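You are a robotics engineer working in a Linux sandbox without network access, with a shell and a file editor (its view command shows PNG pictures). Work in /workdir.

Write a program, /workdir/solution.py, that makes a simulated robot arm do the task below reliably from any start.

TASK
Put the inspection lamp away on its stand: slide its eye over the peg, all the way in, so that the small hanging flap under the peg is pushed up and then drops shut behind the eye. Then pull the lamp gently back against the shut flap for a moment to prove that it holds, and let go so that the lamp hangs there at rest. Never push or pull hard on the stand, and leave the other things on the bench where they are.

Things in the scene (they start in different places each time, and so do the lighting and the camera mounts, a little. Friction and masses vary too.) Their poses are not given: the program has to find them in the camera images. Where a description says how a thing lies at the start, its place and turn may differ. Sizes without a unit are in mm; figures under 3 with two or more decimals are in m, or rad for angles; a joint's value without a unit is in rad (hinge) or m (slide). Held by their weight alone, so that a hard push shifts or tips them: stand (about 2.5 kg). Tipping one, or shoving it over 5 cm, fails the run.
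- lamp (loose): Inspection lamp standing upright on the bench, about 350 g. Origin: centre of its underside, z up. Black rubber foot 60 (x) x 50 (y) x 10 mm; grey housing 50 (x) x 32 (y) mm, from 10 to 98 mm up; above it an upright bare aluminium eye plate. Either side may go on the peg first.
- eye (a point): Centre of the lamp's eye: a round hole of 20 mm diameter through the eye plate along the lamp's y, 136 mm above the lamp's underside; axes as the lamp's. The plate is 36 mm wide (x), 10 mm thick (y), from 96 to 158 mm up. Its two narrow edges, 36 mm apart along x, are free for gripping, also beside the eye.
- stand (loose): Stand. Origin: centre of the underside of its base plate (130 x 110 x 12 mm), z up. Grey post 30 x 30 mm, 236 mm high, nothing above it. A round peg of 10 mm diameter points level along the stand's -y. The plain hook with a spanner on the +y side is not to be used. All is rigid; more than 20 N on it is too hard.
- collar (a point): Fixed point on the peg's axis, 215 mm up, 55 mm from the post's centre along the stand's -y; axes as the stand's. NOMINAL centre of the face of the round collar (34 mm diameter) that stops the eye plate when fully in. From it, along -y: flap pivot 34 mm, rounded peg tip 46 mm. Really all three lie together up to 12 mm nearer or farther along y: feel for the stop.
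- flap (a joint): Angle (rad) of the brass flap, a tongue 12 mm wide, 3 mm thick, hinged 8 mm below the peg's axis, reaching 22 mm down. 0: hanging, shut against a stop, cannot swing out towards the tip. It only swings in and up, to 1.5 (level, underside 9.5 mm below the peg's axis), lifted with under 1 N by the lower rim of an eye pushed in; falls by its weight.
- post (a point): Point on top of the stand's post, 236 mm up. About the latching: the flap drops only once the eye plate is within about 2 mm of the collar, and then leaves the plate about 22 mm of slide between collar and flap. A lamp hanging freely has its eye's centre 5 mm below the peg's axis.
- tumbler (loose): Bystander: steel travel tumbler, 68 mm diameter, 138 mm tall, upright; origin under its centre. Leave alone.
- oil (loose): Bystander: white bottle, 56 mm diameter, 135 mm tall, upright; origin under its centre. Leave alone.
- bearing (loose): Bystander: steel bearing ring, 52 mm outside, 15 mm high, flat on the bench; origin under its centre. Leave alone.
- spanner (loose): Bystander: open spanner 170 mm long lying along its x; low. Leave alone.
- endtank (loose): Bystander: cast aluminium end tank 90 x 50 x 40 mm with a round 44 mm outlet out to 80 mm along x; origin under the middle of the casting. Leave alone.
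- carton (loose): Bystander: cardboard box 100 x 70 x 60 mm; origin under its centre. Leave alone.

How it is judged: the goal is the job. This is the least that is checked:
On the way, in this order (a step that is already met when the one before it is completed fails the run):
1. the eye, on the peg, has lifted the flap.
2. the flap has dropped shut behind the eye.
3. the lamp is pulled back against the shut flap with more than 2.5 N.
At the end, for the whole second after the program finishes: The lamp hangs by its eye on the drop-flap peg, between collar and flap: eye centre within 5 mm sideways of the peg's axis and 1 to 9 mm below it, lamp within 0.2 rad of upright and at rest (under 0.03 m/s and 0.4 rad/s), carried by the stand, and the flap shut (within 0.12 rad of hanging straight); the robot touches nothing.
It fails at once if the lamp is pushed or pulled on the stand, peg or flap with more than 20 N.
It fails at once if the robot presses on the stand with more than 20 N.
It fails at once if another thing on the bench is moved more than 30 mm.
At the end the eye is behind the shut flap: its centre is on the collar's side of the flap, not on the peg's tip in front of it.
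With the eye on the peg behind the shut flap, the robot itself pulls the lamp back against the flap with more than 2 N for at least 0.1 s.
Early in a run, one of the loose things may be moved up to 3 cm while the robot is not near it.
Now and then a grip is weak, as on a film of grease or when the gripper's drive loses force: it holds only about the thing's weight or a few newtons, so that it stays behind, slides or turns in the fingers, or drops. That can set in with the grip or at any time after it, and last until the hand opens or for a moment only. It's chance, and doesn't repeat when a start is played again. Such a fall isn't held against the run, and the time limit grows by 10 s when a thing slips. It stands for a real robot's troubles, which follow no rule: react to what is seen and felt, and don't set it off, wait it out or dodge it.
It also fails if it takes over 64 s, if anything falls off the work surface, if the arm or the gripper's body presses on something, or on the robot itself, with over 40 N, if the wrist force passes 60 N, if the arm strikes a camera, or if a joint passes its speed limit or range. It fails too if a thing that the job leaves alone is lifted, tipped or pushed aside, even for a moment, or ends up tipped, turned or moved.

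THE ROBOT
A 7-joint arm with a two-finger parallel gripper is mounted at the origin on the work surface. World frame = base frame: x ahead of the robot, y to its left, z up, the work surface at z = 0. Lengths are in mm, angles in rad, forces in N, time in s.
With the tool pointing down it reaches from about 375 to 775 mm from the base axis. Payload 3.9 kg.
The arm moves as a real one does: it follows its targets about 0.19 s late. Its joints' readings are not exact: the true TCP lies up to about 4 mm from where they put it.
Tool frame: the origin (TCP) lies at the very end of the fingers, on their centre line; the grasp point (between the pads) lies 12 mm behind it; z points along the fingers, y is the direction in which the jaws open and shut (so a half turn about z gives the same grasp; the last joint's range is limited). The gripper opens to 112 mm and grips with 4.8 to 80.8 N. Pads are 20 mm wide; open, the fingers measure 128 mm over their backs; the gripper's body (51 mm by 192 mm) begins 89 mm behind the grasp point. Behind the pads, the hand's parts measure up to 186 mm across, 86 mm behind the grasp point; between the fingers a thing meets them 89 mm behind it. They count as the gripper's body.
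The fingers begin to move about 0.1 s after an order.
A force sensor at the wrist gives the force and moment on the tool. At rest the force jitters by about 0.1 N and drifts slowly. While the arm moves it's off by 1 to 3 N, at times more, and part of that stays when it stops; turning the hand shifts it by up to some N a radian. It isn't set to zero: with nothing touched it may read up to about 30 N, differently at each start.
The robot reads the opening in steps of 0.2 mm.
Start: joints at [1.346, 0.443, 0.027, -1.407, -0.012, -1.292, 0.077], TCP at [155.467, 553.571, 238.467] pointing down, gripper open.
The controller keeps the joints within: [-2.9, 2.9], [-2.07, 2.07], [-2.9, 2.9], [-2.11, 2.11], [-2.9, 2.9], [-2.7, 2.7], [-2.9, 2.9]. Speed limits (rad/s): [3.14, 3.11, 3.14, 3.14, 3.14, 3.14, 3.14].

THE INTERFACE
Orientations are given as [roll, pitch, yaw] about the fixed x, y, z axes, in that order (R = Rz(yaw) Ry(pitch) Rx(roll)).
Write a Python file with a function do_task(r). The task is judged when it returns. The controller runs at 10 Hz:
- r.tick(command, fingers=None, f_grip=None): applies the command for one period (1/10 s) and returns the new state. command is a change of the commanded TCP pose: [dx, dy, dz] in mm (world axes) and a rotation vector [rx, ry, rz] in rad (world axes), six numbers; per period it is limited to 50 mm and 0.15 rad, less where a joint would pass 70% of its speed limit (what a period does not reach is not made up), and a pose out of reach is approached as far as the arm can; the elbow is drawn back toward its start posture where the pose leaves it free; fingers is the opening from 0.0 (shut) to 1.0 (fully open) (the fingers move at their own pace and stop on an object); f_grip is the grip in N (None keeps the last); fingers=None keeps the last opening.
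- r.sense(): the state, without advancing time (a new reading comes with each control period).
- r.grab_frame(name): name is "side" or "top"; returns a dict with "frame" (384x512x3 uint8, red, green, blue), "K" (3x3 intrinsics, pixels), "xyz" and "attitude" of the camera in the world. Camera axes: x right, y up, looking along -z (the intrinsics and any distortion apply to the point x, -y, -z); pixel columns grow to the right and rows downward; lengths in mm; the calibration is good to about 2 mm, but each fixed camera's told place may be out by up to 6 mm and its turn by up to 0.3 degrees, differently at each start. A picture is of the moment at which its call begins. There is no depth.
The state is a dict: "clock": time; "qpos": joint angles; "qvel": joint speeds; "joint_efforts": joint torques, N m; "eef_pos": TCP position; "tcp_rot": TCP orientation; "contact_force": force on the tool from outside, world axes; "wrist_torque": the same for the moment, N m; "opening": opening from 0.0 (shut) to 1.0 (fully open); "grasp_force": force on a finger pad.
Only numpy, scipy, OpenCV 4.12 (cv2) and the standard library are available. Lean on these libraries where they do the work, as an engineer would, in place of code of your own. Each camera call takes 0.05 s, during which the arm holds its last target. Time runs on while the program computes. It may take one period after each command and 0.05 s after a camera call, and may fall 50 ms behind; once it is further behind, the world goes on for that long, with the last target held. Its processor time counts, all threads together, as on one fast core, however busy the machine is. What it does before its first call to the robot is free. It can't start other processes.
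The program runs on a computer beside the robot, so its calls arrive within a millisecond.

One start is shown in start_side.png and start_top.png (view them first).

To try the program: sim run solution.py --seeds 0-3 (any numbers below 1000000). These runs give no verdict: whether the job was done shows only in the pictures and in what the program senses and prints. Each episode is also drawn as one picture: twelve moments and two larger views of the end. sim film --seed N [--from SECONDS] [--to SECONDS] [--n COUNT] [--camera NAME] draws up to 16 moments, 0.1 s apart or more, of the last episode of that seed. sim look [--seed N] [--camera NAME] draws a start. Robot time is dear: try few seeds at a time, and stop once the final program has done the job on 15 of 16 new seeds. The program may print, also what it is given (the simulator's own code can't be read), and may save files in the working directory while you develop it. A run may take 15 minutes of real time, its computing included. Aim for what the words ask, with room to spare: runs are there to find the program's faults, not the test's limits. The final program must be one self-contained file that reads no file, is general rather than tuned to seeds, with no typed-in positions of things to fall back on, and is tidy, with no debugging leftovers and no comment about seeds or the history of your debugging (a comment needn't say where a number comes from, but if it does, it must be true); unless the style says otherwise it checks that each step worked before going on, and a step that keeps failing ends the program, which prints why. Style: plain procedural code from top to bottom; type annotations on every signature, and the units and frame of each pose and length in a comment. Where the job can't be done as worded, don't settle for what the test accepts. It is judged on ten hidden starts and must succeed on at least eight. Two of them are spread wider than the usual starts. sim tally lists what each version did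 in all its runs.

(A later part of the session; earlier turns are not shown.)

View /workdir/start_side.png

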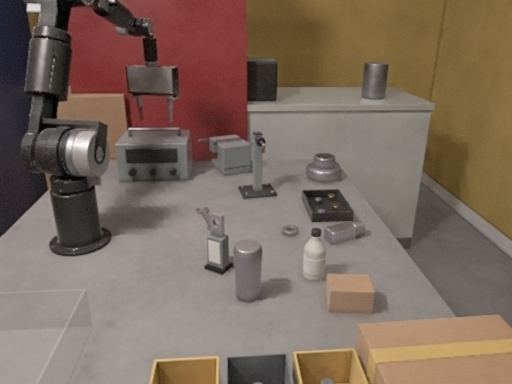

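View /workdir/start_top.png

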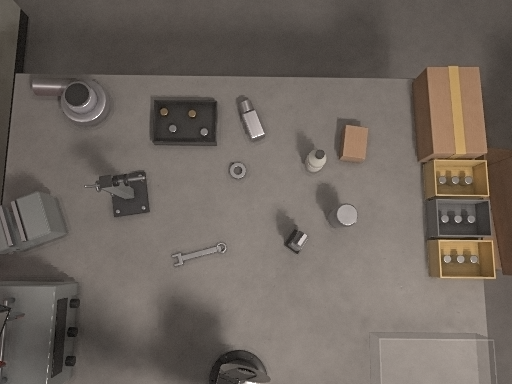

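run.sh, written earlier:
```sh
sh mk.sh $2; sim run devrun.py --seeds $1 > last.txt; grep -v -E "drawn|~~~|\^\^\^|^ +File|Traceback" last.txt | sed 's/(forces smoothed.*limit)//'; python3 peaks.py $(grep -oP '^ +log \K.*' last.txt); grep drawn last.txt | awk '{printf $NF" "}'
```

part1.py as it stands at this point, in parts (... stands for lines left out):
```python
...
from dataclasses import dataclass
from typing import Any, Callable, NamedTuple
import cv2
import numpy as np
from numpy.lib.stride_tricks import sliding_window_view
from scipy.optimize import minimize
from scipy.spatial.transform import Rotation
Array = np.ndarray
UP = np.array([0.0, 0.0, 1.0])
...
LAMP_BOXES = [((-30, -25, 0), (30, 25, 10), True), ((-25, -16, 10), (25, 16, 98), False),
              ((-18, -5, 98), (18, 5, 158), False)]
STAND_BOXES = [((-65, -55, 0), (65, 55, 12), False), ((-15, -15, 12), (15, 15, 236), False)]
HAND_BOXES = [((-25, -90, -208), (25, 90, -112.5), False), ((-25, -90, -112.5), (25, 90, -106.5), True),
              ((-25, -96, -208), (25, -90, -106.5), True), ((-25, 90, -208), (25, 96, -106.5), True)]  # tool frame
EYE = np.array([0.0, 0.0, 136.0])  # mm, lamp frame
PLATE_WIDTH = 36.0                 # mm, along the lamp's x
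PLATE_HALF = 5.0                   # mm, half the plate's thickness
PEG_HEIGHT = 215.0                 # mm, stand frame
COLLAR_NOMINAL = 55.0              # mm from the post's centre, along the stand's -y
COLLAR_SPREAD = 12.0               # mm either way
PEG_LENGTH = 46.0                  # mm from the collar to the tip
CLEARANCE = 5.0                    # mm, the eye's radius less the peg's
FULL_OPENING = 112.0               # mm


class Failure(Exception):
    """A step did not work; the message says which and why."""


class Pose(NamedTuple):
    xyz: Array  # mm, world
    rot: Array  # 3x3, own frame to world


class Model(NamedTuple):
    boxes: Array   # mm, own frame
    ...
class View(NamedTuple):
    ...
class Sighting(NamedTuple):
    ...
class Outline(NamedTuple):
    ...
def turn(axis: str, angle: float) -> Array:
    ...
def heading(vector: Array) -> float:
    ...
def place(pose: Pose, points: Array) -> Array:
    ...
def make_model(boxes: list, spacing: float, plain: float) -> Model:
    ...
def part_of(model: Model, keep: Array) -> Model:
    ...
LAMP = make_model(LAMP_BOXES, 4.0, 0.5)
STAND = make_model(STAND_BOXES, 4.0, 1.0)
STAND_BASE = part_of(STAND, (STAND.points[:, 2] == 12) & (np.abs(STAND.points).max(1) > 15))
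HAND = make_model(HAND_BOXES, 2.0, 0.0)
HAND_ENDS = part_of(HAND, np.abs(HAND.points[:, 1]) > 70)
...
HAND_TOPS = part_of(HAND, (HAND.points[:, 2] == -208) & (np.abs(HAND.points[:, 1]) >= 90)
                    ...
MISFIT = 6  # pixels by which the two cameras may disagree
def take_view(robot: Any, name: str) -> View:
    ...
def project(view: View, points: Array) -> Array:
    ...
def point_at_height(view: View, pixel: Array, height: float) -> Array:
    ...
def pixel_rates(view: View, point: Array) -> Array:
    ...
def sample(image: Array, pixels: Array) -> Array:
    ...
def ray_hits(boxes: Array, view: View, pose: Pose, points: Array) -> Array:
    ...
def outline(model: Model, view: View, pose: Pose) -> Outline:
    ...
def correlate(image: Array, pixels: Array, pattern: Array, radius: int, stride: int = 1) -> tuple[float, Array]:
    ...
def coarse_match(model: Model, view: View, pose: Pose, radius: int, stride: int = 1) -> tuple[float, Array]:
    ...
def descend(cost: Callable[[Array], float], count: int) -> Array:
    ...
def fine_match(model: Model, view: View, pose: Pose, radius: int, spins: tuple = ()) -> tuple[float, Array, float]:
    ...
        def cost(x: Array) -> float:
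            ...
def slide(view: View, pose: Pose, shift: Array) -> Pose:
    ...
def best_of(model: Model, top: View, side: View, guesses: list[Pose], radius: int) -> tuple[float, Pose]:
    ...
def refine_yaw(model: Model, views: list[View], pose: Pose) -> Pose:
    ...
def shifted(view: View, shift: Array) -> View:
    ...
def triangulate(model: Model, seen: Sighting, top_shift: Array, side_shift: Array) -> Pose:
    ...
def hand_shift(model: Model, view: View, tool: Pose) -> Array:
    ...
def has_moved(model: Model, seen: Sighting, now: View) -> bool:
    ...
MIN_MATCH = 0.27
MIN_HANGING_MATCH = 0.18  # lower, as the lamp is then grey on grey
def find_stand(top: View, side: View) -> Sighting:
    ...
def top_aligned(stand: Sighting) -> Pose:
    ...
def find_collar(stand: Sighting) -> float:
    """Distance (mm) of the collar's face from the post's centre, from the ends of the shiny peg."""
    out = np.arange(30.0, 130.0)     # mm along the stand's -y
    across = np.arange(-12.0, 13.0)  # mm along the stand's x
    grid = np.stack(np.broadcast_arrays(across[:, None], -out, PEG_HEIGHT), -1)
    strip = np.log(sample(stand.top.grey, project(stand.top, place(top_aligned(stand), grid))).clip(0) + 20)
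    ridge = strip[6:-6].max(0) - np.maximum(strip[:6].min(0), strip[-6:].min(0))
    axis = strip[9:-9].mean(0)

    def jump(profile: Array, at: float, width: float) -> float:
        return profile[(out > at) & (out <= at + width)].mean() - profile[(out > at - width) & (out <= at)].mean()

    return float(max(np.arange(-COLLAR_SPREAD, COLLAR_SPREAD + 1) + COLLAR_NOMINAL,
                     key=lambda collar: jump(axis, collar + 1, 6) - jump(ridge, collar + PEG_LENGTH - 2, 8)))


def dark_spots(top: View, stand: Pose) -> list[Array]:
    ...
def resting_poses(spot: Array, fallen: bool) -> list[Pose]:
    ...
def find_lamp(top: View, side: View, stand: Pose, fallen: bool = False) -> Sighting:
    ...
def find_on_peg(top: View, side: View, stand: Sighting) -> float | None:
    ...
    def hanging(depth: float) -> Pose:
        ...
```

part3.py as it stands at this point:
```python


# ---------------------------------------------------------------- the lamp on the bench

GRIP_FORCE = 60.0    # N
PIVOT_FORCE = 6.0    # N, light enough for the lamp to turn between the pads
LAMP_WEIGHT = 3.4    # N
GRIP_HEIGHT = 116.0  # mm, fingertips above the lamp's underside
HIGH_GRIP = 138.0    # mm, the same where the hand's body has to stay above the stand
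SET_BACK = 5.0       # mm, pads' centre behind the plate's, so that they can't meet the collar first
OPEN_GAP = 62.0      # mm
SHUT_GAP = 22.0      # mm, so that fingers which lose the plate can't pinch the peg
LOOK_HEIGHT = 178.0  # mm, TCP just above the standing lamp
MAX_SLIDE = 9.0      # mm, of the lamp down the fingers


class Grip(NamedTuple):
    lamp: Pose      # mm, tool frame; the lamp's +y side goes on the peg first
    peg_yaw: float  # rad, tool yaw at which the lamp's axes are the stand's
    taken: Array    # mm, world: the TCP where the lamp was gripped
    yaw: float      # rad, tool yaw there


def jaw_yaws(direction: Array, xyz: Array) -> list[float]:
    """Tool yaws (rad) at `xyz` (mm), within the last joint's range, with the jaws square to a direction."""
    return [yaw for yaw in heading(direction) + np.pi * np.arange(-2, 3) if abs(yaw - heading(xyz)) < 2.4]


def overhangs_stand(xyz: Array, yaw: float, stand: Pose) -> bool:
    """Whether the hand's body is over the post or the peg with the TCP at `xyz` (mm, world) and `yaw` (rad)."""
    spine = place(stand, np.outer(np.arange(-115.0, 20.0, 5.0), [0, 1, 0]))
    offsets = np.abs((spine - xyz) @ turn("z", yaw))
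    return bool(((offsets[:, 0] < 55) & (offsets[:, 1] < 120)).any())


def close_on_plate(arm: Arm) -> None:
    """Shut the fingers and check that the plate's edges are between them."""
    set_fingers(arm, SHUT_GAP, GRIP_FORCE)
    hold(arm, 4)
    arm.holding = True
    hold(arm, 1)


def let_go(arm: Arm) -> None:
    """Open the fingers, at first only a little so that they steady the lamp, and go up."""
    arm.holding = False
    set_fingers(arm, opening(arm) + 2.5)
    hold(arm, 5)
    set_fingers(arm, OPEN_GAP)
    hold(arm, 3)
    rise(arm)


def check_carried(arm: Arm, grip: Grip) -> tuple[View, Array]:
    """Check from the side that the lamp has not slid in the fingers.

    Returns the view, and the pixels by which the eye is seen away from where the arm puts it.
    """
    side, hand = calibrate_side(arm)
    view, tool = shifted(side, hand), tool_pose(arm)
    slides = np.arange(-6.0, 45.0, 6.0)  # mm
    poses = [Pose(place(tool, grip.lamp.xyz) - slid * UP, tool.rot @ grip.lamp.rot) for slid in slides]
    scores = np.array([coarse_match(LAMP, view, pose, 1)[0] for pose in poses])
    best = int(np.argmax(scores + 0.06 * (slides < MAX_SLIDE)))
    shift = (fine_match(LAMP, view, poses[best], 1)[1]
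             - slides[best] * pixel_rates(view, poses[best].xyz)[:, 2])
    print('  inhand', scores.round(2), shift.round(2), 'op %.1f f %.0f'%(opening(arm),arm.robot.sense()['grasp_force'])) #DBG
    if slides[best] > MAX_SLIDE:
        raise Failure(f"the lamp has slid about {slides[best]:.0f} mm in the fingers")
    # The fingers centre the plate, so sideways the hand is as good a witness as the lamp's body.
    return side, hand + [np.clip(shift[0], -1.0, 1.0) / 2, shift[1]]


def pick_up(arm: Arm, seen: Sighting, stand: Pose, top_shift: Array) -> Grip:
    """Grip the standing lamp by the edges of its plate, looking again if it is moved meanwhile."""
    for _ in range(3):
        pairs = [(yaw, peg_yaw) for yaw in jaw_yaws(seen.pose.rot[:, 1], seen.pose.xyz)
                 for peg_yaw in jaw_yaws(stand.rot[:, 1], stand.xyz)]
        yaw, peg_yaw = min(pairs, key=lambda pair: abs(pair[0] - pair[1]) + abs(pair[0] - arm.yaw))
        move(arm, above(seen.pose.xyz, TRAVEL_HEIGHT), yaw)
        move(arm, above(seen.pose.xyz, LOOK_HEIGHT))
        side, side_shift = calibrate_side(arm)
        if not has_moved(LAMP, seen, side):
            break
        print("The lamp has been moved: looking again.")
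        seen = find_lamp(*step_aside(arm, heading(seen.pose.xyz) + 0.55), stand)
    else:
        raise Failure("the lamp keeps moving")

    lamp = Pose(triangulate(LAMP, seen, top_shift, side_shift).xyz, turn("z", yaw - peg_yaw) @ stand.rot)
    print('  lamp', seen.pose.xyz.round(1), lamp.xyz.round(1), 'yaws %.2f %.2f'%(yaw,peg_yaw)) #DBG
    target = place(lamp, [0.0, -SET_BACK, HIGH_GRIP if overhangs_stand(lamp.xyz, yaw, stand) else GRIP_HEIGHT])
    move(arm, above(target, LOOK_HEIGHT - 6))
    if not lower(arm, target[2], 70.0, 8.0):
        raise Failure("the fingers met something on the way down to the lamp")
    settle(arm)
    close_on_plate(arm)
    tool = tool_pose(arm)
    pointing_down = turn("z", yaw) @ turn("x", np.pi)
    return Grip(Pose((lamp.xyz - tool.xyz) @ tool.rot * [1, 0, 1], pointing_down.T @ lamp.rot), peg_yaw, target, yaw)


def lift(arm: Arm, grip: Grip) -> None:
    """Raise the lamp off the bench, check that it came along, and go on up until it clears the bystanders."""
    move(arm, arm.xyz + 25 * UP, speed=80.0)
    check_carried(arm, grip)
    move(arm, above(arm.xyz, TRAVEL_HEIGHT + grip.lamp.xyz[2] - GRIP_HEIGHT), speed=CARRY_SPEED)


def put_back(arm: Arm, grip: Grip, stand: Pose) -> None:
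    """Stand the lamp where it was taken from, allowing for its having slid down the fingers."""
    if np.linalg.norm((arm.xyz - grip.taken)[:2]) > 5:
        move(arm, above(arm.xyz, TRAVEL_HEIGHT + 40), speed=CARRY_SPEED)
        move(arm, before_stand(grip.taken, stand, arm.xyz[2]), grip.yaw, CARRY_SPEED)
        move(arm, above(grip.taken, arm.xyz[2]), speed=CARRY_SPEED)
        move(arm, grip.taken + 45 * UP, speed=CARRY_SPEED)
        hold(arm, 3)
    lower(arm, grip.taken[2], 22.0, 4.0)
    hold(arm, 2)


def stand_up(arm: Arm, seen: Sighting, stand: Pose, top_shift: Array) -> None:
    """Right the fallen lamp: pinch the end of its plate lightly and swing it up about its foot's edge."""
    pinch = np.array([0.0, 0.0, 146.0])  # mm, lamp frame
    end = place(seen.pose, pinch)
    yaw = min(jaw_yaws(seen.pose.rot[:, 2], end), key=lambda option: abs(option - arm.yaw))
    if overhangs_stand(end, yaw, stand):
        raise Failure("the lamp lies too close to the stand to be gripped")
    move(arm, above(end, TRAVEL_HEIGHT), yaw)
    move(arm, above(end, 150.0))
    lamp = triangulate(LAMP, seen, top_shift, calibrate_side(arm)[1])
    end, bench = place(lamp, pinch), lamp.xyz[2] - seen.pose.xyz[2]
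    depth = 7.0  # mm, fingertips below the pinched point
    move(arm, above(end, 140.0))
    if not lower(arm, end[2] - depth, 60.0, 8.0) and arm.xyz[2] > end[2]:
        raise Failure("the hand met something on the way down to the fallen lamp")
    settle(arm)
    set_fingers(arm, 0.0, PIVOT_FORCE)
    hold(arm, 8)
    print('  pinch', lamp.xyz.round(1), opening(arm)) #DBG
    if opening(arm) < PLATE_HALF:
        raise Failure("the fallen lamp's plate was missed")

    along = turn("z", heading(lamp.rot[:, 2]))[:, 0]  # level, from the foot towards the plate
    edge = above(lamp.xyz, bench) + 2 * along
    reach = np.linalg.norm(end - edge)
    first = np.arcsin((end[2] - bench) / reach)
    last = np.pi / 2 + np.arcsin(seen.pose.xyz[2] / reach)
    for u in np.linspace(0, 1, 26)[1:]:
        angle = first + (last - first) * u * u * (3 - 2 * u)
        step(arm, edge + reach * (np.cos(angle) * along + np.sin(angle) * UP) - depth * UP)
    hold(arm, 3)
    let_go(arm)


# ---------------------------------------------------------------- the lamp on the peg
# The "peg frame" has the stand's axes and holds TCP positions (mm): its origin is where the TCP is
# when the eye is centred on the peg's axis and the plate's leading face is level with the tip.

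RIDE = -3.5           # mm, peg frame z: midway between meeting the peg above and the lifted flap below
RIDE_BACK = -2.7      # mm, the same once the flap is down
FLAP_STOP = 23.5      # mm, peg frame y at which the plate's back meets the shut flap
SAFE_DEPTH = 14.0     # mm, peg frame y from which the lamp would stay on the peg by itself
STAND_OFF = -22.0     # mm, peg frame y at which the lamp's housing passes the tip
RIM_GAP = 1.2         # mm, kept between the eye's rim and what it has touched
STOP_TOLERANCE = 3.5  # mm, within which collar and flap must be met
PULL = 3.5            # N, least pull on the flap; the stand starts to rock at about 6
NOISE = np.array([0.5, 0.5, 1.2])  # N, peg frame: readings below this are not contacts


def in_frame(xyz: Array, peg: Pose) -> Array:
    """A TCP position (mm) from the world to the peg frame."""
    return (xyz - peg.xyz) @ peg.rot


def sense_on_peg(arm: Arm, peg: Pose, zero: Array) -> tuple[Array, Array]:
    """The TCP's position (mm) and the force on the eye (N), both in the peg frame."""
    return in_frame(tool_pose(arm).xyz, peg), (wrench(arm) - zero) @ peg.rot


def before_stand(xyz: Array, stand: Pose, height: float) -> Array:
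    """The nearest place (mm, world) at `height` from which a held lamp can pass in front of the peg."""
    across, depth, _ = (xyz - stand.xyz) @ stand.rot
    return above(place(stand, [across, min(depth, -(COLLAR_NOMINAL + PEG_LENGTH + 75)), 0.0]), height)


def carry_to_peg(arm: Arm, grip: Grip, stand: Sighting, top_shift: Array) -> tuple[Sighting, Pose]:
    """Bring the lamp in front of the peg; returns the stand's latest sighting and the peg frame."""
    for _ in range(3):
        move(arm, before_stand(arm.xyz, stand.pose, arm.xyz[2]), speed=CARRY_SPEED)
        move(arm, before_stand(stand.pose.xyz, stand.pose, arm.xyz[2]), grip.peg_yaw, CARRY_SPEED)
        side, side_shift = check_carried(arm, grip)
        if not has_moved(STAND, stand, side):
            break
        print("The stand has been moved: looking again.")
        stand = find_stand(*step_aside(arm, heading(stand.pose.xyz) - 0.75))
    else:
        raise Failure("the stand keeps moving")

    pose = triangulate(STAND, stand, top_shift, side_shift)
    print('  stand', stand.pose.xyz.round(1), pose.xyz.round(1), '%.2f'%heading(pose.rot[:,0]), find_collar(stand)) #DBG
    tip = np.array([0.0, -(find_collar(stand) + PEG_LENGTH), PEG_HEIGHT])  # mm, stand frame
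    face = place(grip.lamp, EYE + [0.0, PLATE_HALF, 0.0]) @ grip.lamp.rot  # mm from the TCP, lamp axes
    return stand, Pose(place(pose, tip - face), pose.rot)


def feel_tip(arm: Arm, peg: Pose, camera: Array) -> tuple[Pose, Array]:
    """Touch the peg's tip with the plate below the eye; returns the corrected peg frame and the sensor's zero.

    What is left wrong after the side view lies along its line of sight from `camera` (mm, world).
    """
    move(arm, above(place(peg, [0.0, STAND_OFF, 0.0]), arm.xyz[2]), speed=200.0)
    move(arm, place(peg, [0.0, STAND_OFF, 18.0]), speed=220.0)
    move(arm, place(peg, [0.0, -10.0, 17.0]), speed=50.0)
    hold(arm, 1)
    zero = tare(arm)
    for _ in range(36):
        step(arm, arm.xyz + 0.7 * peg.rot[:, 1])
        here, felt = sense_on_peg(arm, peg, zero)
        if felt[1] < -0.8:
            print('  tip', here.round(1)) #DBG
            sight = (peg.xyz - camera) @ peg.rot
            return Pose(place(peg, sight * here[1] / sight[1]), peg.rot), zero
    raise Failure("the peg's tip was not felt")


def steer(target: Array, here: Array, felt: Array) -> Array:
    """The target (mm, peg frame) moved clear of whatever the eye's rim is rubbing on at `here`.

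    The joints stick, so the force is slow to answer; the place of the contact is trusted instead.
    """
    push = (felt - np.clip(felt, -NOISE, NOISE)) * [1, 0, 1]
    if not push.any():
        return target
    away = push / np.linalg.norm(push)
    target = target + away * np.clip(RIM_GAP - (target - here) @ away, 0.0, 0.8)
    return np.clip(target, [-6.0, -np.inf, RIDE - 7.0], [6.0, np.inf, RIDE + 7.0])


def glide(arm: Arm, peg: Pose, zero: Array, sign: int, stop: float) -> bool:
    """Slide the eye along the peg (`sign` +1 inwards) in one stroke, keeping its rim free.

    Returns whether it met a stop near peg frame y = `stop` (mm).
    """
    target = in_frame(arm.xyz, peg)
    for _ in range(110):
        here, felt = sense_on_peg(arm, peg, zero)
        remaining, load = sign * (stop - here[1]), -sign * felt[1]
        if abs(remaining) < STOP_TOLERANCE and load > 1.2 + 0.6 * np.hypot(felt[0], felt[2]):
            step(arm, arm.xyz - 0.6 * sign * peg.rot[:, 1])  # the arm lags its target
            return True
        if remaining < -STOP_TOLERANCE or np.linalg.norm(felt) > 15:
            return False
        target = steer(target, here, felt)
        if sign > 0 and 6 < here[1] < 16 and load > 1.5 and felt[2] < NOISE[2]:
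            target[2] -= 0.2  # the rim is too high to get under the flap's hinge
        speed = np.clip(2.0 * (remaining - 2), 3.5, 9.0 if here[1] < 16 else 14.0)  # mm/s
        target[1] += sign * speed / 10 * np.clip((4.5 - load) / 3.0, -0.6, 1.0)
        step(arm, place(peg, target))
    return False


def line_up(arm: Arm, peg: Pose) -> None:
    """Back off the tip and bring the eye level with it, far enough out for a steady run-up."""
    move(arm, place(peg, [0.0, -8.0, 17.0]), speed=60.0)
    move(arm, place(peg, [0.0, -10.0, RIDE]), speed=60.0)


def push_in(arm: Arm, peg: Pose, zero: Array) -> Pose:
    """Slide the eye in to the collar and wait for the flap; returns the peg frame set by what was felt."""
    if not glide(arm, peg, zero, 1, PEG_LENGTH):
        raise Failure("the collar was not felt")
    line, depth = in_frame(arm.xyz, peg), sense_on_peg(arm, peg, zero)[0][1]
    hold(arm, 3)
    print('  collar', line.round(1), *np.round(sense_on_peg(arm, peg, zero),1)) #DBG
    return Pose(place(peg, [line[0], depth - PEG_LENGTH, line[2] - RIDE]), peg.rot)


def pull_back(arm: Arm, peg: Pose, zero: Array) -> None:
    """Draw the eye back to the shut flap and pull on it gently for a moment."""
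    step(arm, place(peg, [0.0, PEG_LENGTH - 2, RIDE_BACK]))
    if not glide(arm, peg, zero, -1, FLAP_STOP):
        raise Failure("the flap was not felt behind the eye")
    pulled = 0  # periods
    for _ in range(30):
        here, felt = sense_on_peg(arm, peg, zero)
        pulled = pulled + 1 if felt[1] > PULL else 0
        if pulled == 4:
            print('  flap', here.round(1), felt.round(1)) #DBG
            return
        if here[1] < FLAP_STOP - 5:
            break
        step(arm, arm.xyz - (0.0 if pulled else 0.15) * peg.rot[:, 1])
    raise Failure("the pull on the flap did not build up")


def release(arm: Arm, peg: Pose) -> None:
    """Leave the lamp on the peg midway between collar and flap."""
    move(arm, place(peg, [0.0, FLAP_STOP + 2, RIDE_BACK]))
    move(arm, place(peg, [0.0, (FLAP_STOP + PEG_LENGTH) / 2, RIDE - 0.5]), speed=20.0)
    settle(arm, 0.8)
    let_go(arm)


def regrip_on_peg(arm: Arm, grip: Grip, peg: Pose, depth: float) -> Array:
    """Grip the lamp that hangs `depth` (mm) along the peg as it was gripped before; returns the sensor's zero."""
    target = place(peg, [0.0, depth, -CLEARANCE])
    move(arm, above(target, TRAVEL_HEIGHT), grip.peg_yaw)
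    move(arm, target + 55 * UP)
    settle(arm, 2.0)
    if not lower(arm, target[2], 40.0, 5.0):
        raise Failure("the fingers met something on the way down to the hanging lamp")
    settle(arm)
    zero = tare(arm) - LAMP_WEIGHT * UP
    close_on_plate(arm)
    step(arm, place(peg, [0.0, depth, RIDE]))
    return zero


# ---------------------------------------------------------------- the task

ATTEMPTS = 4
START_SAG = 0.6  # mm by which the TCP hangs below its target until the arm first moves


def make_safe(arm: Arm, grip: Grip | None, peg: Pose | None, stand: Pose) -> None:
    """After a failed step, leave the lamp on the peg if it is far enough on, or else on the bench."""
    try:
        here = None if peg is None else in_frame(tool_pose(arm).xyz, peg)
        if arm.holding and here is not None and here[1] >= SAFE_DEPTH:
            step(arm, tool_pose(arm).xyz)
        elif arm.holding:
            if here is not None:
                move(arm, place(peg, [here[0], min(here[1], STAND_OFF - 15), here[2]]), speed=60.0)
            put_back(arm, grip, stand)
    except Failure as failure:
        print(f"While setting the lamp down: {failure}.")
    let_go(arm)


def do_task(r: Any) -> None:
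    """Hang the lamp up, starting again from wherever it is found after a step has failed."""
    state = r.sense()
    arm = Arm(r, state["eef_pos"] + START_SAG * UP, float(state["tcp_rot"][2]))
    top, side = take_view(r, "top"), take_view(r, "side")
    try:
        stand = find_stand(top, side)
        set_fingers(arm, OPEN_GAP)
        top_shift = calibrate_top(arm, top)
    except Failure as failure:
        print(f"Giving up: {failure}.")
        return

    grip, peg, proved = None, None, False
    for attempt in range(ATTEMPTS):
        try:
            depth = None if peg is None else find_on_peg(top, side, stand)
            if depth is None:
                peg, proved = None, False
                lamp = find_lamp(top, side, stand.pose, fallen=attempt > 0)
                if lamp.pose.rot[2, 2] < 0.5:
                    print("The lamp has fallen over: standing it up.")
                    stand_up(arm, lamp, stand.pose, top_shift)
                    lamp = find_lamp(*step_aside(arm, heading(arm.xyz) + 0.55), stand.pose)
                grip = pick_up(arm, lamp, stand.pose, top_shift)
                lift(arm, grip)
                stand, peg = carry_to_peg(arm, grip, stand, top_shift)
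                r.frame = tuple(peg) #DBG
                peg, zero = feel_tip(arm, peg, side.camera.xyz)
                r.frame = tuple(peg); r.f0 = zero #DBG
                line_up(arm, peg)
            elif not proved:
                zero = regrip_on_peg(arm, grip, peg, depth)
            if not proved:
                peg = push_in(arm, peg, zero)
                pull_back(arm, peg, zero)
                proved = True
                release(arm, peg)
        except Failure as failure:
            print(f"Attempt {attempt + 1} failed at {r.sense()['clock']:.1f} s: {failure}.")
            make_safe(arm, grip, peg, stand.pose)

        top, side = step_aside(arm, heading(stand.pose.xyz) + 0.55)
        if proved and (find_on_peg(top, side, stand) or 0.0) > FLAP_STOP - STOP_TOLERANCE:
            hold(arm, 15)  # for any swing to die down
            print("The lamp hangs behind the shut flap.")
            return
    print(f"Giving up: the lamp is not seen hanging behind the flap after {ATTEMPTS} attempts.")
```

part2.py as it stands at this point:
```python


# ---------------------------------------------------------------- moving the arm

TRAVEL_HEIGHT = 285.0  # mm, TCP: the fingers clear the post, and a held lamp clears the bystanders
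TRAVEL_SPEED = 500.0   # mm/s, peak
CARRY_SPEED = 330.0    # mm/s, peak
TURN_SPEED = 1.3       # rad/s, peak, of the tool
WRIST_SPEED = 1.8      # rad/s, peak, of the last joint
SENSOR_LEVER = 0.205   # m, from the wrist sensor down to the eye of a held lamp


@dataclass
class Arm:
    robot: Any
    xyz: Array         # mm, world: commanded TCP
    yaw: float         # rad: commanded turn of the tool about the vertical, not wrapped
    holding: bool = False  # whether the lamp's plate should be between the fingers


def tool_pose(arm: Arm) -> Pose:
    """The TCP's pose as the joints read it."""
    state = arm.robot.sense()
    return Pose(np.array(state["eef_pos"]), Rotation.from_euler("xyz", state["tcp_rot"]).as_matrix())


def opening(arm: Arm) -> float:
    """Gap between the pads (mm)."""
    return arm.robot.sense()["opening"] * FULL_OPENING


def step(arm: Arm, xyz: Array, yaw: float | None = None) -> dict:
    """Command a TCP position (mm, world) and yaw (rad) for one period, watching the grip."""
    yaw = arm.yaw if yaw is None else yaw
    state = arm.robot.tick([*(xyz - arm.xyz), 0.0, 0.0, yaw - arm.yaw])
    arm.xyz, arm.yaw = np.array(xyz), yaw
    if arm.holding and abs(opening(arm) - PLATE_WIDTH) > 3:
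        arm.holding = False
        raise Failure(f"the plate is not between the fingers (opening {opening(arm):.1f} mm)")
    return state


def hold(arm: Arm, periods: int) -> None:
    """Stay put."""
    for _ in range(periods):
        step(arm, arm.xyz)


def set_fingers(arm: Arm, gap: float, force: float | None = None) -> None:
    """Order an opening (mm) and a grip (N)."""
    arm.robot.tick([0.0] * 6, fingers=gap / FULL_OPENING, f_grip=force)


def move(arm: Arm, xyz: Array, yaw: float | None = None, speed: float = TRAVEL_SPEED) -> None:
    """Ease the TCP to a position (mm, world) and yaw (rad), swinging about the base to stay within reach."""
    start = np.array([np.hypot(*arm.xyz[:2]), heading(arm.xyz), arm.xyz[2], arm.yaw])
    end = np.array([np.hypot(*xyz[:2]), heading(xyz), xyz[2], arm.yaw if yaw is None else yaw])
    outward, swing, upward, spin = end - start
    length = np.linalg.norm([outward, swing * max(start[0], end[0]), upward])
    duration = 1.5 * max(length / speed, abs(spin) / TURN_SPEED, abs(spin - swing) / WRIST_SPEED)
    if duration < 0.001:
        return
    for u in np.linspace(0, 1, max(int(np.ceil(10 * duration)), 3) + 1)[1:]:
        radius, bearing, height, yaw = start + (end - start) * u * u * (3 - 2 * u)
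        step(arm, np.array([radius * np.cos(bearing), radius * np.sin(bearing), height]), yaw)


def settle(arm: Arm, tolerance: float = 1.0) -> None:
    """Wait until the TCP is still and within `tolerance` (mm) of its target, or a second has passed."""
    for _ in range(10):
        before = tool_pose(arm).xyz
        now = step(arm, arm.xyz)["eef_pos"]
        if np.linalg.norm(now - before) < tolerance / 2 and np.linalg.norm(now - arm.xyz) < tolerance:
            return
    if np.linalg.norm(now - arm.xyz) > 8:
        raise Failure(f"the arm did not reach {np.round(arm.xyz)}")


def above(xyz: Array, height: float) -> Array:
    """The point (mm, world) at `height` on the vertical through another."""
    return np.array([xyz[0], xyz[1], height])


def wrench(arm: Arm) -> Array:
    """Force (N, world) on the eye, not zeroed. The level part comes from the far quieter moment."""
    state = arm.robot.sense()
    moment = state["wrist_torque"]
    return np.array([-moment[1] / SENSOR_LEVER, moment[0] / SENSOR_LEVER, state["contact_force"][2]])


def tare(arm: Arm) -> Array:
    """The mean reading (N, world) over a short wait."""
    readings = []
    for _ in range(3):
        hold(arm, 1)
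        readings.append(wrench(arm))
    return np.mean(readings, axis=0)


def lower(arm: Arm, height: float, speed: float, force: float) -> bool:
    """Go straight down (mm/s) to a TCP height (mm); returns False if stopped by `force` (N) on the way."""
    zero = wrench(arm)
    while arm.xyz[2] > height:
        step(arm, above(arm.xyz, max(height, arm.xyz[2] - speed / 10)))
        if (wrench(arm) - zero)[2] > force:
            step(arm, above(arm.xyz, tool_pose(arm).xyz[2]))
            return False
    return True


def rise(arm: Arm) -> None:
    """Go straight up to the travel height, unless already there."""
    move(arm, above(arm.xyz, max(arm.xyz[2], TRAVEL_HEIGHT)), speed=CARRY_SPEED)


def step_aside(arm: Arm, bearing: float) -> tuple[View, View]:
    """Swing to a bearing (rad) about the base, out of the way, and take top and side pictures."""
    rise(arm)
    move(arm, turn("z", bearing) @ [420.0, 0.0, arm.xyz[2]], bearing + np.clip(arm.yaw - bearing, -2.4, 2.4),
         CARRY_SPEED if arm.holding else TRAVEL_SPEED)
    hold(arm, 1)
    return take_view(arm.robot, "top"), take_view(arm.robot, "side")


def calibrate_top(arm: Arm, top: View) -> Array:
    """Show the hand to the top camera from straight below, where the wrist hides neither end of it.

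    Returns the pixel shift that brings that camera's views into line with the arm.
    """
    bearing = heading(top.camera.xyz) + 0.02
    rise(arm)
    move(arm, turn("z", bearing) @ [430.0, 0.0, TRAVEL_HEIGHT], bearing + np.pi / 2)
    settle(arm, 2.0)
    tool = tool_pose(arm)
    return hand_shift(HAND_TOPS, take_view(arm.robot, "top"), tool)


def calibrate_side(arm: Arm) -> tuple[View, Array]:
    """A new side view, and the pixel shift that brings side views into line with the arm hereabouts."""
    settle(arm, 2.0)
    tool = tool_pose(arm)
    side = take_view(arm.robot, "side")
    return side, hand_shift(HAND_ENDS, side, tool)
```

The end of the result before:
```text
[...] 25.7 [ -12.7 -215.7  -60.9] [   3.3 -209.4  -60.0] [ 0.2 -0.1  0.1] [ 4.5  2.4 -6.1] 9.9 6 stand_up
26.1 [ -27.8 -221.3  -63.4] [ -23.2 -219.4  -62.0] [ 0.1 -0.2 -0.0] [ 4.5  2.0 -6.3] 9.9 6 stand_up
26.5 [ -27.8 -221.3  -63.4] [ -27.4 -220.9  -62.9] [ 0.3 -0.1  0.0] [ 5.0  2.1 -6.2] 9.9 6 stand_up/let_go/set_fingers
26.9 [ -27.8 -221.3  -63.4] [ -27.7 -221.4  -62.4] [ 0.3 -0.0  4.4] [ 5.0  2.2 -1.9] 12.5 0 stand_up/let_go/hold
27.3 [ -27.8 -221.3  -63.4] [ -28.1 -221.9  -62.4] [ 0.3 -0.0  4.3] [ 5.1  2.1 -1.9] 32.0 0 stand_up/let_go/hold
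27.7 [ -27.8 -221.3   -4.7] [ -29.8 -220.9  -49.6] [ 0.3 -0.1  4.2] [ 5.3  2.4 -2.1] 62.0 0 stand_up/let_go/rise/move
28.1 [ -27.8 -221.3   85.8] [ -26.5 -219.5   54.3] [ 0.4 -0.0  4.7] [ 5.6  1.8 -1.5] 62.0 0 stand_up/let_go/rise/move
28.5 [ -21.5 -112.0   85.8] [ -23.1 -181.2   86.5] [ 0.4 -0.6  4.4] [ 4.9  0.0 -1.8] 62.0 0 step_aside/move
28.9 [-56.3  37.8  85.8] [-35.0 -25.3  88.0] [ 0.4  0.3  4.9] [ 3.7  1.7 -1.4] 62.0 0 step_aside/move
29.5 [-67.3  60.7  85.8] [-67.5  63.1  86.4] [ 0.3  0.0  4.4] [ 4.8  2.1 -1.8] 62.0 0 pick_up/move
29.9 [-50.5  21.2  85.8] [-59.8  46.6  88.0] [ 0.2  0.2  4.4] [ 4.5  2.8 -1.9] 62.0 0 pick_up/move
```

```bash
cd /workdir; python3 - <<'E'
s=open('part1.py').read()
s=s.replace("jump(axis, collar + 1, 6) - jump(ridge, collar + PEG_LENGTH - 2, 8)","jump(axis, collar - 1, 6) - jump(ridge, collar + PEG_LENGTH - 4, 8)")
s=s.replace('''class Pose(NamedTuple):''','''class DeadEnd(Exception):
    """Trying again would not help; the message says why."""


class Pose(NamedTuple):''')
open('part1.py','w').write(s)
s=open('part3.py').read()
s=s.replace('''    if overhangs_stand(end, yaw, stand):
        raise Failure("the lamp lies too close to the stand to be gripped")
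    move(arm, above(end, TRAVEL_HEIGHT), yaw)
''','''    if overhangs_stand(end, yaw, stand) or not REACH[0] < np.hypot(*end[:2]) < REACH[1]:
        raise DeadEnd("the lamp has fallen where the hand can't get at it")
    set_fingers(arm, 14 + (PLATE_WIDTH if abs(seen.pose.rot[2, 0]) < 0.5 else 2 * PLATE_HALF))
    move(arm, above(end, TRAVEL_HEIGHT), yaw)
''')
s=s.replace('''    if not lower(arm, end[2] - depth, 60.0, 8.0) and arm.xyz[2] > end[2]:
        raise Failure("the hand met something on the way down to the fallen lamp")
''','''    if not lower(arm, end[2] - depth, 45.0, 6.0) and arm.xyz[2] > end[2] + 2:
        rise(arm)
        raise DeadEnd("something is in the hand's way beside the fallen lamp")
''')
s=s.replace("grip.lamp.xyz[2] - GRIP_HEIGHT), speed=CARRY_SPEED)","grip.lamp.xyz[2] - GRIP_HEIGHT), speed=220.0)")
a=s.index('def do_task')
s=s[:a]+'''def put_away(arm: Arm) -> None:
    """Hang the lamp up, going on from wherever it is found after a step has failed."""
    r = arm.robot #DBG
    top, side = take_view(arm.robot, "top"), take_view(arm.robot, "side")
    stand = find_stand(top, side)
    set_fingers(arm, OPEN_GAP)
    top_shift = calibrate_top(arm, top)

    grip, peg, depth, proved = None, None, None, False
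    for attempt in range(ATTEMPTS):
        try:
            if depth is None:
                peg, proved = None, False
                lamp = find_lamp(top, side, stand.pose, fallen=attempt > 0)
                if lamp.pose.rot[2, 2] < 0.5:
                    print("The lamp has fallen over: standing it up.")
                    stand_up(arm, lamp, stand.pose, top_shift)
                    lamp = find_lamp(*step_aside(arm, heading(arm.xyz) + ASIDE), stand.pose)
                grip = pick_up(arm, lamp, stand.pose, top_shift)
                lift(arm, grip)
                stand, peg = carry_to_peg(arm, grip, stand, top_shift)
                r.frame = tuple(peg) #DBG
                peg, zero = feel_tip(arm, peg, side.camera.xyz)
                r.frame = tuple(peg); r.f0 = zero #DBG
                line_up(arm, peg)
            else:
                zero = regrip_on_peg(arm, grip, peg, depth)
            peg = push_in(arm, peg, zero)
            pull_back(arm, peg, zero)
            proved = True
            release(arm, peg)
        except Failure as failure:
            print(f"Attempt {attempt + 1} failed at {arm.robot.sense()['clock']:.1f} s: {failure}.")
            make_safe(arm, grip, peg, stand.pose)

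        top, side = step_aside(arm, heading(stand.pose.xyz) + ASIDE)
        depth = None if peg is None else find_on_peg(top, side, stand)
        if proved and depth is not None and depth > FLAP_STOP - 6:
            return
    raise DeadEnd(f"the lamp is not hanging behind the flap after {ATTEMPTS} attempts")


def do_task(r: Any) -> None:
    """Put the lamp away on its stand, or print why that could not be done."""
    state = r.sense()
    arm = Arm(r, state["eef_pos"] + START_SAG * UP, float(state["tcp_rot"][2]))
    try:
        put_away(arm)
    except (Failure, DeadEnd) as reason:
        print(f"Giving up: {reason}.")
        return
    hold(arm, min(15, int(10 * (TIME_LIMIT - 1.5 - r.sense()["clock"]))))  # for any swing to die down
    print("The lamp hangs behind the shut flap.")
'''
s=s.replace("heading(seen.pose.xyz) + 0.55","heading(seen.pose.xyz) + ASIDE")
s=s.replace("ATTEMPTS = 4\n","ATTEMPTS = 4\nTIME_LIMIT = 64.0  # s\n")
open('part3.py','w').write(s)
s=open('part2.py').read()
s=s.replace("SENSOR_LEVER =","REACH = (350.0, 785.0)  # mm from the base's axis, with the tool pointing down\nASIDE = 0.55           # rad about the base, enough for the top camera to see past the arm\nSENSOR_LEVER =")
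open('part2.py','w').write(s)
E
sh run.sh 17-28 | grep -v -E "^ +(hand|found|printed)"
```

```text
seed 17: ran (40.79 s, 1.84 s of it while the program computed)
  peaks : {'wrist_N': 8.77, 'joint_speed': 0.33}
      lamp [ 388.6 -369.4    0. ] [ 396.9 -374.7   -2.1] yaws 0.60 1.48
      inhand [0.31 0.34 0.32 0.18 0.05 0.04 0.05 0.05 0.04] [-0.4  -0.04] op 35.5 f 60
      inhand [0.26 0.26 0.17 0.11 0.12 0.12 0.13 0.13 0.13] [ 2.66 -1.96] op 35.5 f 60
    The stand has been moved: looking again.
      inhand [0.27 0.27 0.25 0.14 0.1  0.09 0.08 0.09 0.1 ] [ 0.89 -0.03] op 35.5 f 60
      stand [590.7 316.6  -0. ] [5.968e+02 3.123e+02 4.000e-01] -0.09 48.0
      tip [ 0.1  2.4 17. ]
      collar [-0.  45.4 -5.3] [ 0.1 45.1 -5.2] [-0.5 -3.3  1. ]
      flap [-0.9 23.9 -2.7] [-1.1  6.   0.3]
      onpeg 0.37 [ 0.  35.1  0. ]
    The lamp hangs behind the shut flap.
    END t=39.5
    log 3932_-104
seed 18: ran (37.14 s, 1.49 s of it while the program computed)
  peaks : {'wrist_N': 7.25, 'joint_speed': 0.31}
      lamp [ 529.8 -255.2    0. ] [ 531.5 -253.3    1.9] yaws 0.66 1.28
      inhand [0.29 0.34 0.33 0.19 0.04 0.06 0.08 0.08 0.05] [ 0.1  -0.08] op 35.5 f 60
      inhand [0.27 0.33 0.3  0.16 0.06 0.05 0.04 0.03 0.  ] [ 0.25 -0.01] op 35.5 f 60
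    The stand has been moved: looking again.
      inhand [0.28 0.33 0.29 0.16 0.07 0.04 0.03 0.02 0.04] [0.47 0.05] op 35.5 f 60
      stand [491.5 156.1   0. ] [491.5 156.9   0.6] -0.29 66.0
      tip [ 0.1  2.6 17. ]
      collar [-0.  44.6 -2.1] [-0.2 45.2 -2. ] [ 2.1 -6.   0.9]
      flap [ 1.  24.  -2.7] [ 0.5  5.3 -0.6]
      onpeg 0.42 [-0.8 35.2  0. ]
    The lamp hangs behind the shut flap.
    END t=35.8
    log 3758_-395
seed 19: ran (74.16 s, 4.56 s of it while the program computed)
  peaks : {'wrist_N': 23.11, 'joint_speed': 0.32}
      lamp [ 546.3 -107.3    0. ] [ 543.8 -114.7    2.1] yaws 1.44 1.28
      inhand [0.23 0.25 0.23 0.2  0.17 0.14 0.11 0.04 0.06] [-0.53  0.34] op 35.3 f 60
      inhand [0.27 0.3  0.27 0.17 0.05 0.04 0.03 0.04 0.04] [1.78 0.14] op 35.3 f 60
    The stand has been moved: looking again.
    Attempt 1 failed at 13.1 s: the stand was not found (best match 0.17).
      lamp [ 546.3 -107.3    0. ] [ 544.3 -114.1    1.4] yaws 1.44 1.28
      inhand [0.26 0.3  0.28 0.22 0.18 0.13 0.1  0.05 0.06] [-0.31  0.18] op 35.5 f 60
      inhand [0.31 0.3  0.24 0.14 0.05 0.05 0.04 0.05 0.04] [ 1.21 -0.25] op 35.5 f 60
    The stand has been moved: looking again.
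    Attempt 2 failed at 32.6 s: the stand was not found (best match 0.18).
      lamp [ 546.2 -107.2    0. ] [ 545.  -114.1    1.7] yaws 1.46 1.28
      inhand [0.08 0.09 0.14 0.19 0.29 0.33 0.31 0.25 0.16] [-0.93  7.64] op 35.8 f 13
    Attempt 3 failed at 47.5 s: the lamp has slid about 24 mm in the fingers.
      lamp [ 546.3 -107.3    0. ] [ 543.9 -113.8    1.5] yaws 1.44 1.28
      inhand [0.25 0.27 0.26 0.21 0.16 0.14 0.11 0.05 0.06] [-0.23  0.18] op 35.5 f 60
      inhand [0.29 0.29 0.25 0.16 0.07 0.05 0.05 0.05 0.05] [ 1.41 -0.11] op 35.5 f 60
    The stand has been moved: looking again.
    Attempt 4 failed at 64.4 s: the stand was not found (best match 0.18).
    Giving up: the lamp is not hanging behind the flap after 4 attempts.
    END t=72.9
    log 3887_-299
seed 20: ran (43.86 s, 2.31 s of it while the program computed)
  peaks : {'wrist_N': 11.91, 'joint_speed': 0.47}
    The lamp has been moved: looking again.
    Attempt 1 failed at 9.7 s: the lamp was not found on the bench.
      lamp [ 376.5 -219.1    0. ] [ 378.8 -210.8    0.7] yaws -0.57 -1.57
      inhand [0.3  0.34 0.33 0.23 0.14 0.07 0.09 0.09 0.07] [-0.15 -0.17] op 35.5 f 60
      inhand [ 0.32  0.32  0.21  0.08  0.02  0.02  0.01  0.02 -0.01] [-0.01 -0.95] op 35.5 f 60
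      stand [509.4 268.7   0. ] [5.149e+02 2.754e+02 5.000e-01] 0.00 52.0
      tip [ 0.2  0.3 17. ]
      collar [-3.  44.8 -3.4] [-2.9 44.8 -3.3] [ 0.3 -3.4  0.4]
      flap [ 1.5 24.3 -2.8] [-0.6  6.   0.7]
      onpeg 0.34 [ 1.1 35.1  0. ]
    The lamp hangs behind the shut flap.
    END t=42.6
    log 3875_-53
seed 21: ran (37.77 s, 0.92 s of it while the program computed)
  peaks : {'wrist_N': 7.48, 'joint_speed': 0.33}
      lamp [ 558.5 -266.3    0. ] [ 5.540e+02 -2.718e+02 -3.000e-01] yaws 0.86 1.29
      inhand [0.34 0.34 0.3  0.15 0.1  0.11 0.12 0.1  0.07] [ 0.28 -0.54] op 35.3 f 60
      inhand [0.33 0.34 0.28 0.14 0.15 0.16 0.13 0.08 0.05] [ 0.67 -0.71] op 35.3 f 60
    The stand has been moved: looking again.
      inhand [0.33 0.33 0.26 0.19 0.19 0.17 0.14 0.1  0.08] [ 0.36 -0.69] op 35.3 f 60
      stand [505.4 317.7   0. ] [ 4.994e+02  3.145e+02 -2.000e-01] -0.30 58.0
      tip [ 0.1 -0.8 17. ]
      collar [ 2.  46.1 -5.1] [ 2.1 45.8 -5.1] [-0.2 -3.5  1.5]
      flap [ 0.4 23.5 -2.2] [-0.1  4.5 -2.1]
      onpeg 0.35 [ 2.3 36.1  0. ]
    The lamp hangs behind the shut flap.
    END t=36.5
    log 3870_-60
seed 22: ran (1.68 s, 0.28 s of it while the program computed)
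  peaks : {'wrist_N': 0.03, 'joint_speed': 0.0}
    Giving up: the stand was not found (best match 0.12).
    END t=0.4
    log 3597_-344
seed 23: ran (37.21 s, 0.76 s of it while the program computed)
  peaks : {'wrist_N': 17.54, 'joint_speed': 0.32}
      lamp [ 552.2 -191.4    0. ] [ 554.7 -183.7   -5.6] yaws 1.47 1.29
      inhand [0.35 0.35 0.27 0.2  0.2  0.21 0.18 0.13 0.15] [ 0.75 -1.02] op 35.5 f 60
      inhand [0.37 0.38 0.26 0.13 0.08 0.1  0.12 0.12 0.11] [ 0.75 -1.54] op 35.5 f 60
    The stand has been moved: looking again.
      inhand [0.36 0.35 0.22 0.1  0.08 0.1  0.1  0.1  0.09] [-0.27 -1.8 ] op 35.5 f 60
      stand [573.7 247.5   0. ] [575.7 257.4  -8.1] -0.29 57.0
      tip [ 0.1 -1.9 17. ]
      collar [-0.  46.  -2.1] [ 0.1 45.6 -2. ] [-0.4 -3.8  1.6]
      flap [ 0.  23.5 -2.3] [0.7 5.1 0.3]
      onpeg 0.38 [ 1.6 34.7  0. ]
    The lamp hangs behind the shut flap.
    END t=35.9
    log 3779_-187
seed 24: ran (2.08 s, 0.68 s of it while the program computed)
  peaks : {'wrist_N': 0.03, 'joint_speed': 0.0}
    Giving up: the stand was not found (best match 0.11).
    END t=0.8
    log 3772_-24
seed 25: ran (44.58 s, 1.02 s of it while the program computed)
  peaks : {'wrist_N': 7.91, 'joint_speed': 0.31}
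      lamp [ 541.9 -295.2    0. ] [ 547.4 -294.    -3. ] yaws 0.55 1.91
      inhand [0.29 0.29 0.21 0.11 0.04 0.04 0.05 0.03 0.03] [-0.23 -1.72] op 35.5 f 60
      inhand [0.39 0.36 0.19 0.09 0.05 0.04 0.05 0.04 0.04] [ 0.29 -1.79] op 35.5 f 60
    The stand has been moved: looking again.
      inhand [0.34 0.33 0.18 0.08 0.04 0.04 0.05 0.06 0.06] [ 0.28 -1.65] op 35.5 f 60
      stand [559.8 206.6   0. ] [566.3 209.5  -8.6] 0.32 47.0
      tip [ 0.3  1.  17.1]
      collar [-0.6 45.7  0.8] [-0.4 45.4  0.9] [-0.8 -4.1  0.3]
      flap [-0.7 23.9 -2.9] [-0.1  3.8 -1.9]
      onpeg 0.37 [ 1.4 37.   0. ]
    The lamp hangs behind the shut flap.
    END t=43.3
    log 3627_-373
seed 26: stopped at 64.00 s: out of time (64.0 s, 0.57 s of it while the program computed)
  peaks : {'wrist_N': 15.25, 'joint_speed': 0.33}
    The lamp has been moved: looking again.
      lamp [ 537.6 -308.7    0. ] [ 549.9 -308.5   -1.7] yaws 1.84 1.71
      inhand [0.32 0.36 0.31 0.22 0.09 0.09 0.11 0.11 0.09] [-0.1   0.14] op 35.5 f 60
      inhand [0.34 0.34 0.26 0.12 0.08 0.09 0.1  0.11 0.11] [ 0.4  -0.85] op 35.5 f 60
      stand [485.2 224.    0. ] [490.5 229.2 -10.3] 0.14 62.0
      tip [ 0.5 -0.6 17. ]
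    Attempt 1 failed at 32.2 s: the collar was not felt.
      onpeg 0.37 [-2.7 39.5  0. ]
    Attempt 2 failed at 41.6 s: the collar was not felt.
      onpeg 0.38 [-1.  39.7  0. ]
    Attempt 3 failed at 51.2 s: the collar was not felt.
      onpeg 0.39 [-0.6 39.9  0. ]
      collar [ 1.6 46.2 -3.5] [ 1.5 45.7 -2.3] [-0.8 -6.   1. ]
seed 27: ran (35.01 s, 0.56 s of it while the program computed)
  peaks : {'wrist_N': 11.05, 'joint_speed': 0.33}
    The lamp has been moved: looking again.
      lamp [ 543.9 -114.8    0. ] [ 539.6 -111.     1.2] yaws 0.94 1.45
      inhand [0.31 0.39 0.36 0.22 0.07 0.07 0.1  0.1  0.07] [-0.01  0.19] op 35.3 f 60
      inhand [0.32 0.37 0.36 0.21 0.12 0.12 0.09 0.08 0.06] [ 0.12 -0.02] op 35.3 f 60
      stand [494.2 138.7   0. ] [491.7 143.9  -0.5] -0.12 65.0
      tip [ 0.5 -1.9 17. ]
      collar [ 0.  44.7 -2.9] [ 0.  45.6 -2.9] [ 1.3 -6.8  0.2]
      flap [ 1.3 23.8 -2.7] [-0.3  3.7 -0.1]
      onpeg 0.37 [ 2.2 35.1  0. ]
    The lamp hangs behind the shut flap.
    END t=33.7
    log 3661_-62
seed 28: ran (40.34 s, 1.49 s of it while the program computed)
  peaks : {'wrist_N': 19.87, 'joint_speed': 0.44}
    The lamp has been moved: looking again.
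      lamp [495.5 -70.3   0. ] [502.7 -74.6   9.9] yaws -0.41 -1.91
      inhand [0.08 0.15 0.19 0.17 0.12 0.11 0.08 0.06 0.04] [-0.1   2.15] op 35.3 f 60
      inhand [0.18 0.36 0.36 0.3  0.13 0.07 0.1  0.11 0.08] [0.53 1.18] op 35.3 f 60
      stand [597.9 210.    0. ] [595.9 205.5  10.6] -0.34 45.0
      tip [ 0.1  1.5 17. ]
      collar [ 2.9 45.6 -4. ] [ 2.9 45.3 -4. ] [-0.2 -3.9  1.4]
      flap [-0.  23.5 -2.2] [ 1.2  6.6 -1.5]
      onpeg 0.42 [ 2.2 36.5  0. ]
    The lamp hangs behind the shut flap.
    END t=39.0
    log 3869_-290
12 run
3932_-104 set_fingers@0.8 calibrate_top@0.8 pick_up@4.1 lift@9.5 carry_to_peg@11.3 feel_tip@19.1[1.3 2.  1.8] line_up@22.8 push_in@23.7[0.6 3.3 1.4] pull_back@30.0[1.7 6.  1.8] release@33.2[3.2 6.4 4.2] step_aside@36.2 hold@38.1
3758_-395 set_fingers@0.8 calibrate_top@0.9 pick_up@4.3 lift@9.5 carry_to_peg@11.4 feel_tip@16.4[0.6 2.7 1.4] line_up@20.0 push_in@20.9[2.1 6.  1.8] pull_back@26.9[2.3 6.3 1.9] release@30.1[0.7 5.6 4.2] step_aside@33.1 hold@34.4
3875_-53 set_fingers@0.8 calibrate_top@0.9 pick_up@4.1 make_safe@9.8 step_aside@10.8 pick_up@13.2 lift@18.7 carry_to_peg@20.7 feel_tip@23.1[0.9 2.9 1.7] line_up@26.5 push_in@27.4[1.8 3.4 3. ] pull_back@33.6[1.1 6.  0.8] release@36.7[2.8 6.5 5.1] step_aside@39.8 hold@41.2
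3870_-60 set_fingers@0.5 calibrate_top@0.6 pick_up@3.7 lift@9.0 carry_to_peg@10.9 feel_tip@17.0[1.4 1.7 1. ] line_up@20.1 push_in@21.0[4.5 5.4 3.7] pull_back@27.7[1.6 4.5 2.1] release@30.7[0.9 4.8 4.6] step_aside@33.6 hold@35.1
3779_-187 set_fingers@0.4 calibrate_top@0.5 pick_up@3.7 lift@8.0 carry_to_peg@10.0 feel_tip@16.3[1.1 0.9 2. ] line_up@19.4 push_in@20.3[0.4 3.8 1.7] pull_back@26.7[1.6 5.2 1.5] release@30.0[1.8 5.3 4.9] step_aside@33.0 hold@34.5
3627_-373 set_fingers@0.7 calibrate_top@0.8 pick_up@4.3 lift@9.6 carry_to_peg@11.6 feel_tip@18.7[0.2 2.  1.3] line_up@22.3 push_in@23.2[2.4 6.4 5.7] pull_back@34.3[1.2 5.1 8. ] release@37.1[1.7 5.4 5.1] step_aside@40.3 hold@41.9
3661_-62 set_fingers@0.6 calibrate_top@0.7 pick_up@3.8 lift@12.1 carry_to_peg@14.1 feel_tip@15.2[0.2 1.5 1.5] line_up@18.1 push_in@19.0[1.4 7.3 1.6] pull_back@25.0[1.6 5.9 0.5] release@27.9[2.6 4.6 5.8] step_aside@31.0 hold@32.3
3869_-290 set_fingers@0.6 calibrate_top@0.7 pick_up@4.4 lift@14.3 carry_to_peg@16.2 feel_tip@19.0[1.  1.  1.7] line_up@22.5 push_in@23.4[4.6 4.6 2.8] pull_back@29.9[1.3 6.6 1.8] release@33.2[2.7 6.6 3.2] step_aside@36.1 hold@37.6
/workdir/pics/film_48_17.png /workdir/pics/film_48_18.png /workdir/pics/film_48_19.png /workdir/pics/film_48_20.png /workdir/pics/film_48_21.png /workdir/pics/film_48_23.png /workdir/pics/film_48_25.png /workdir/pics/film_48_26.png /workdir/pics/film_48_27.png /workdir/pics/film_48_28.png
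```

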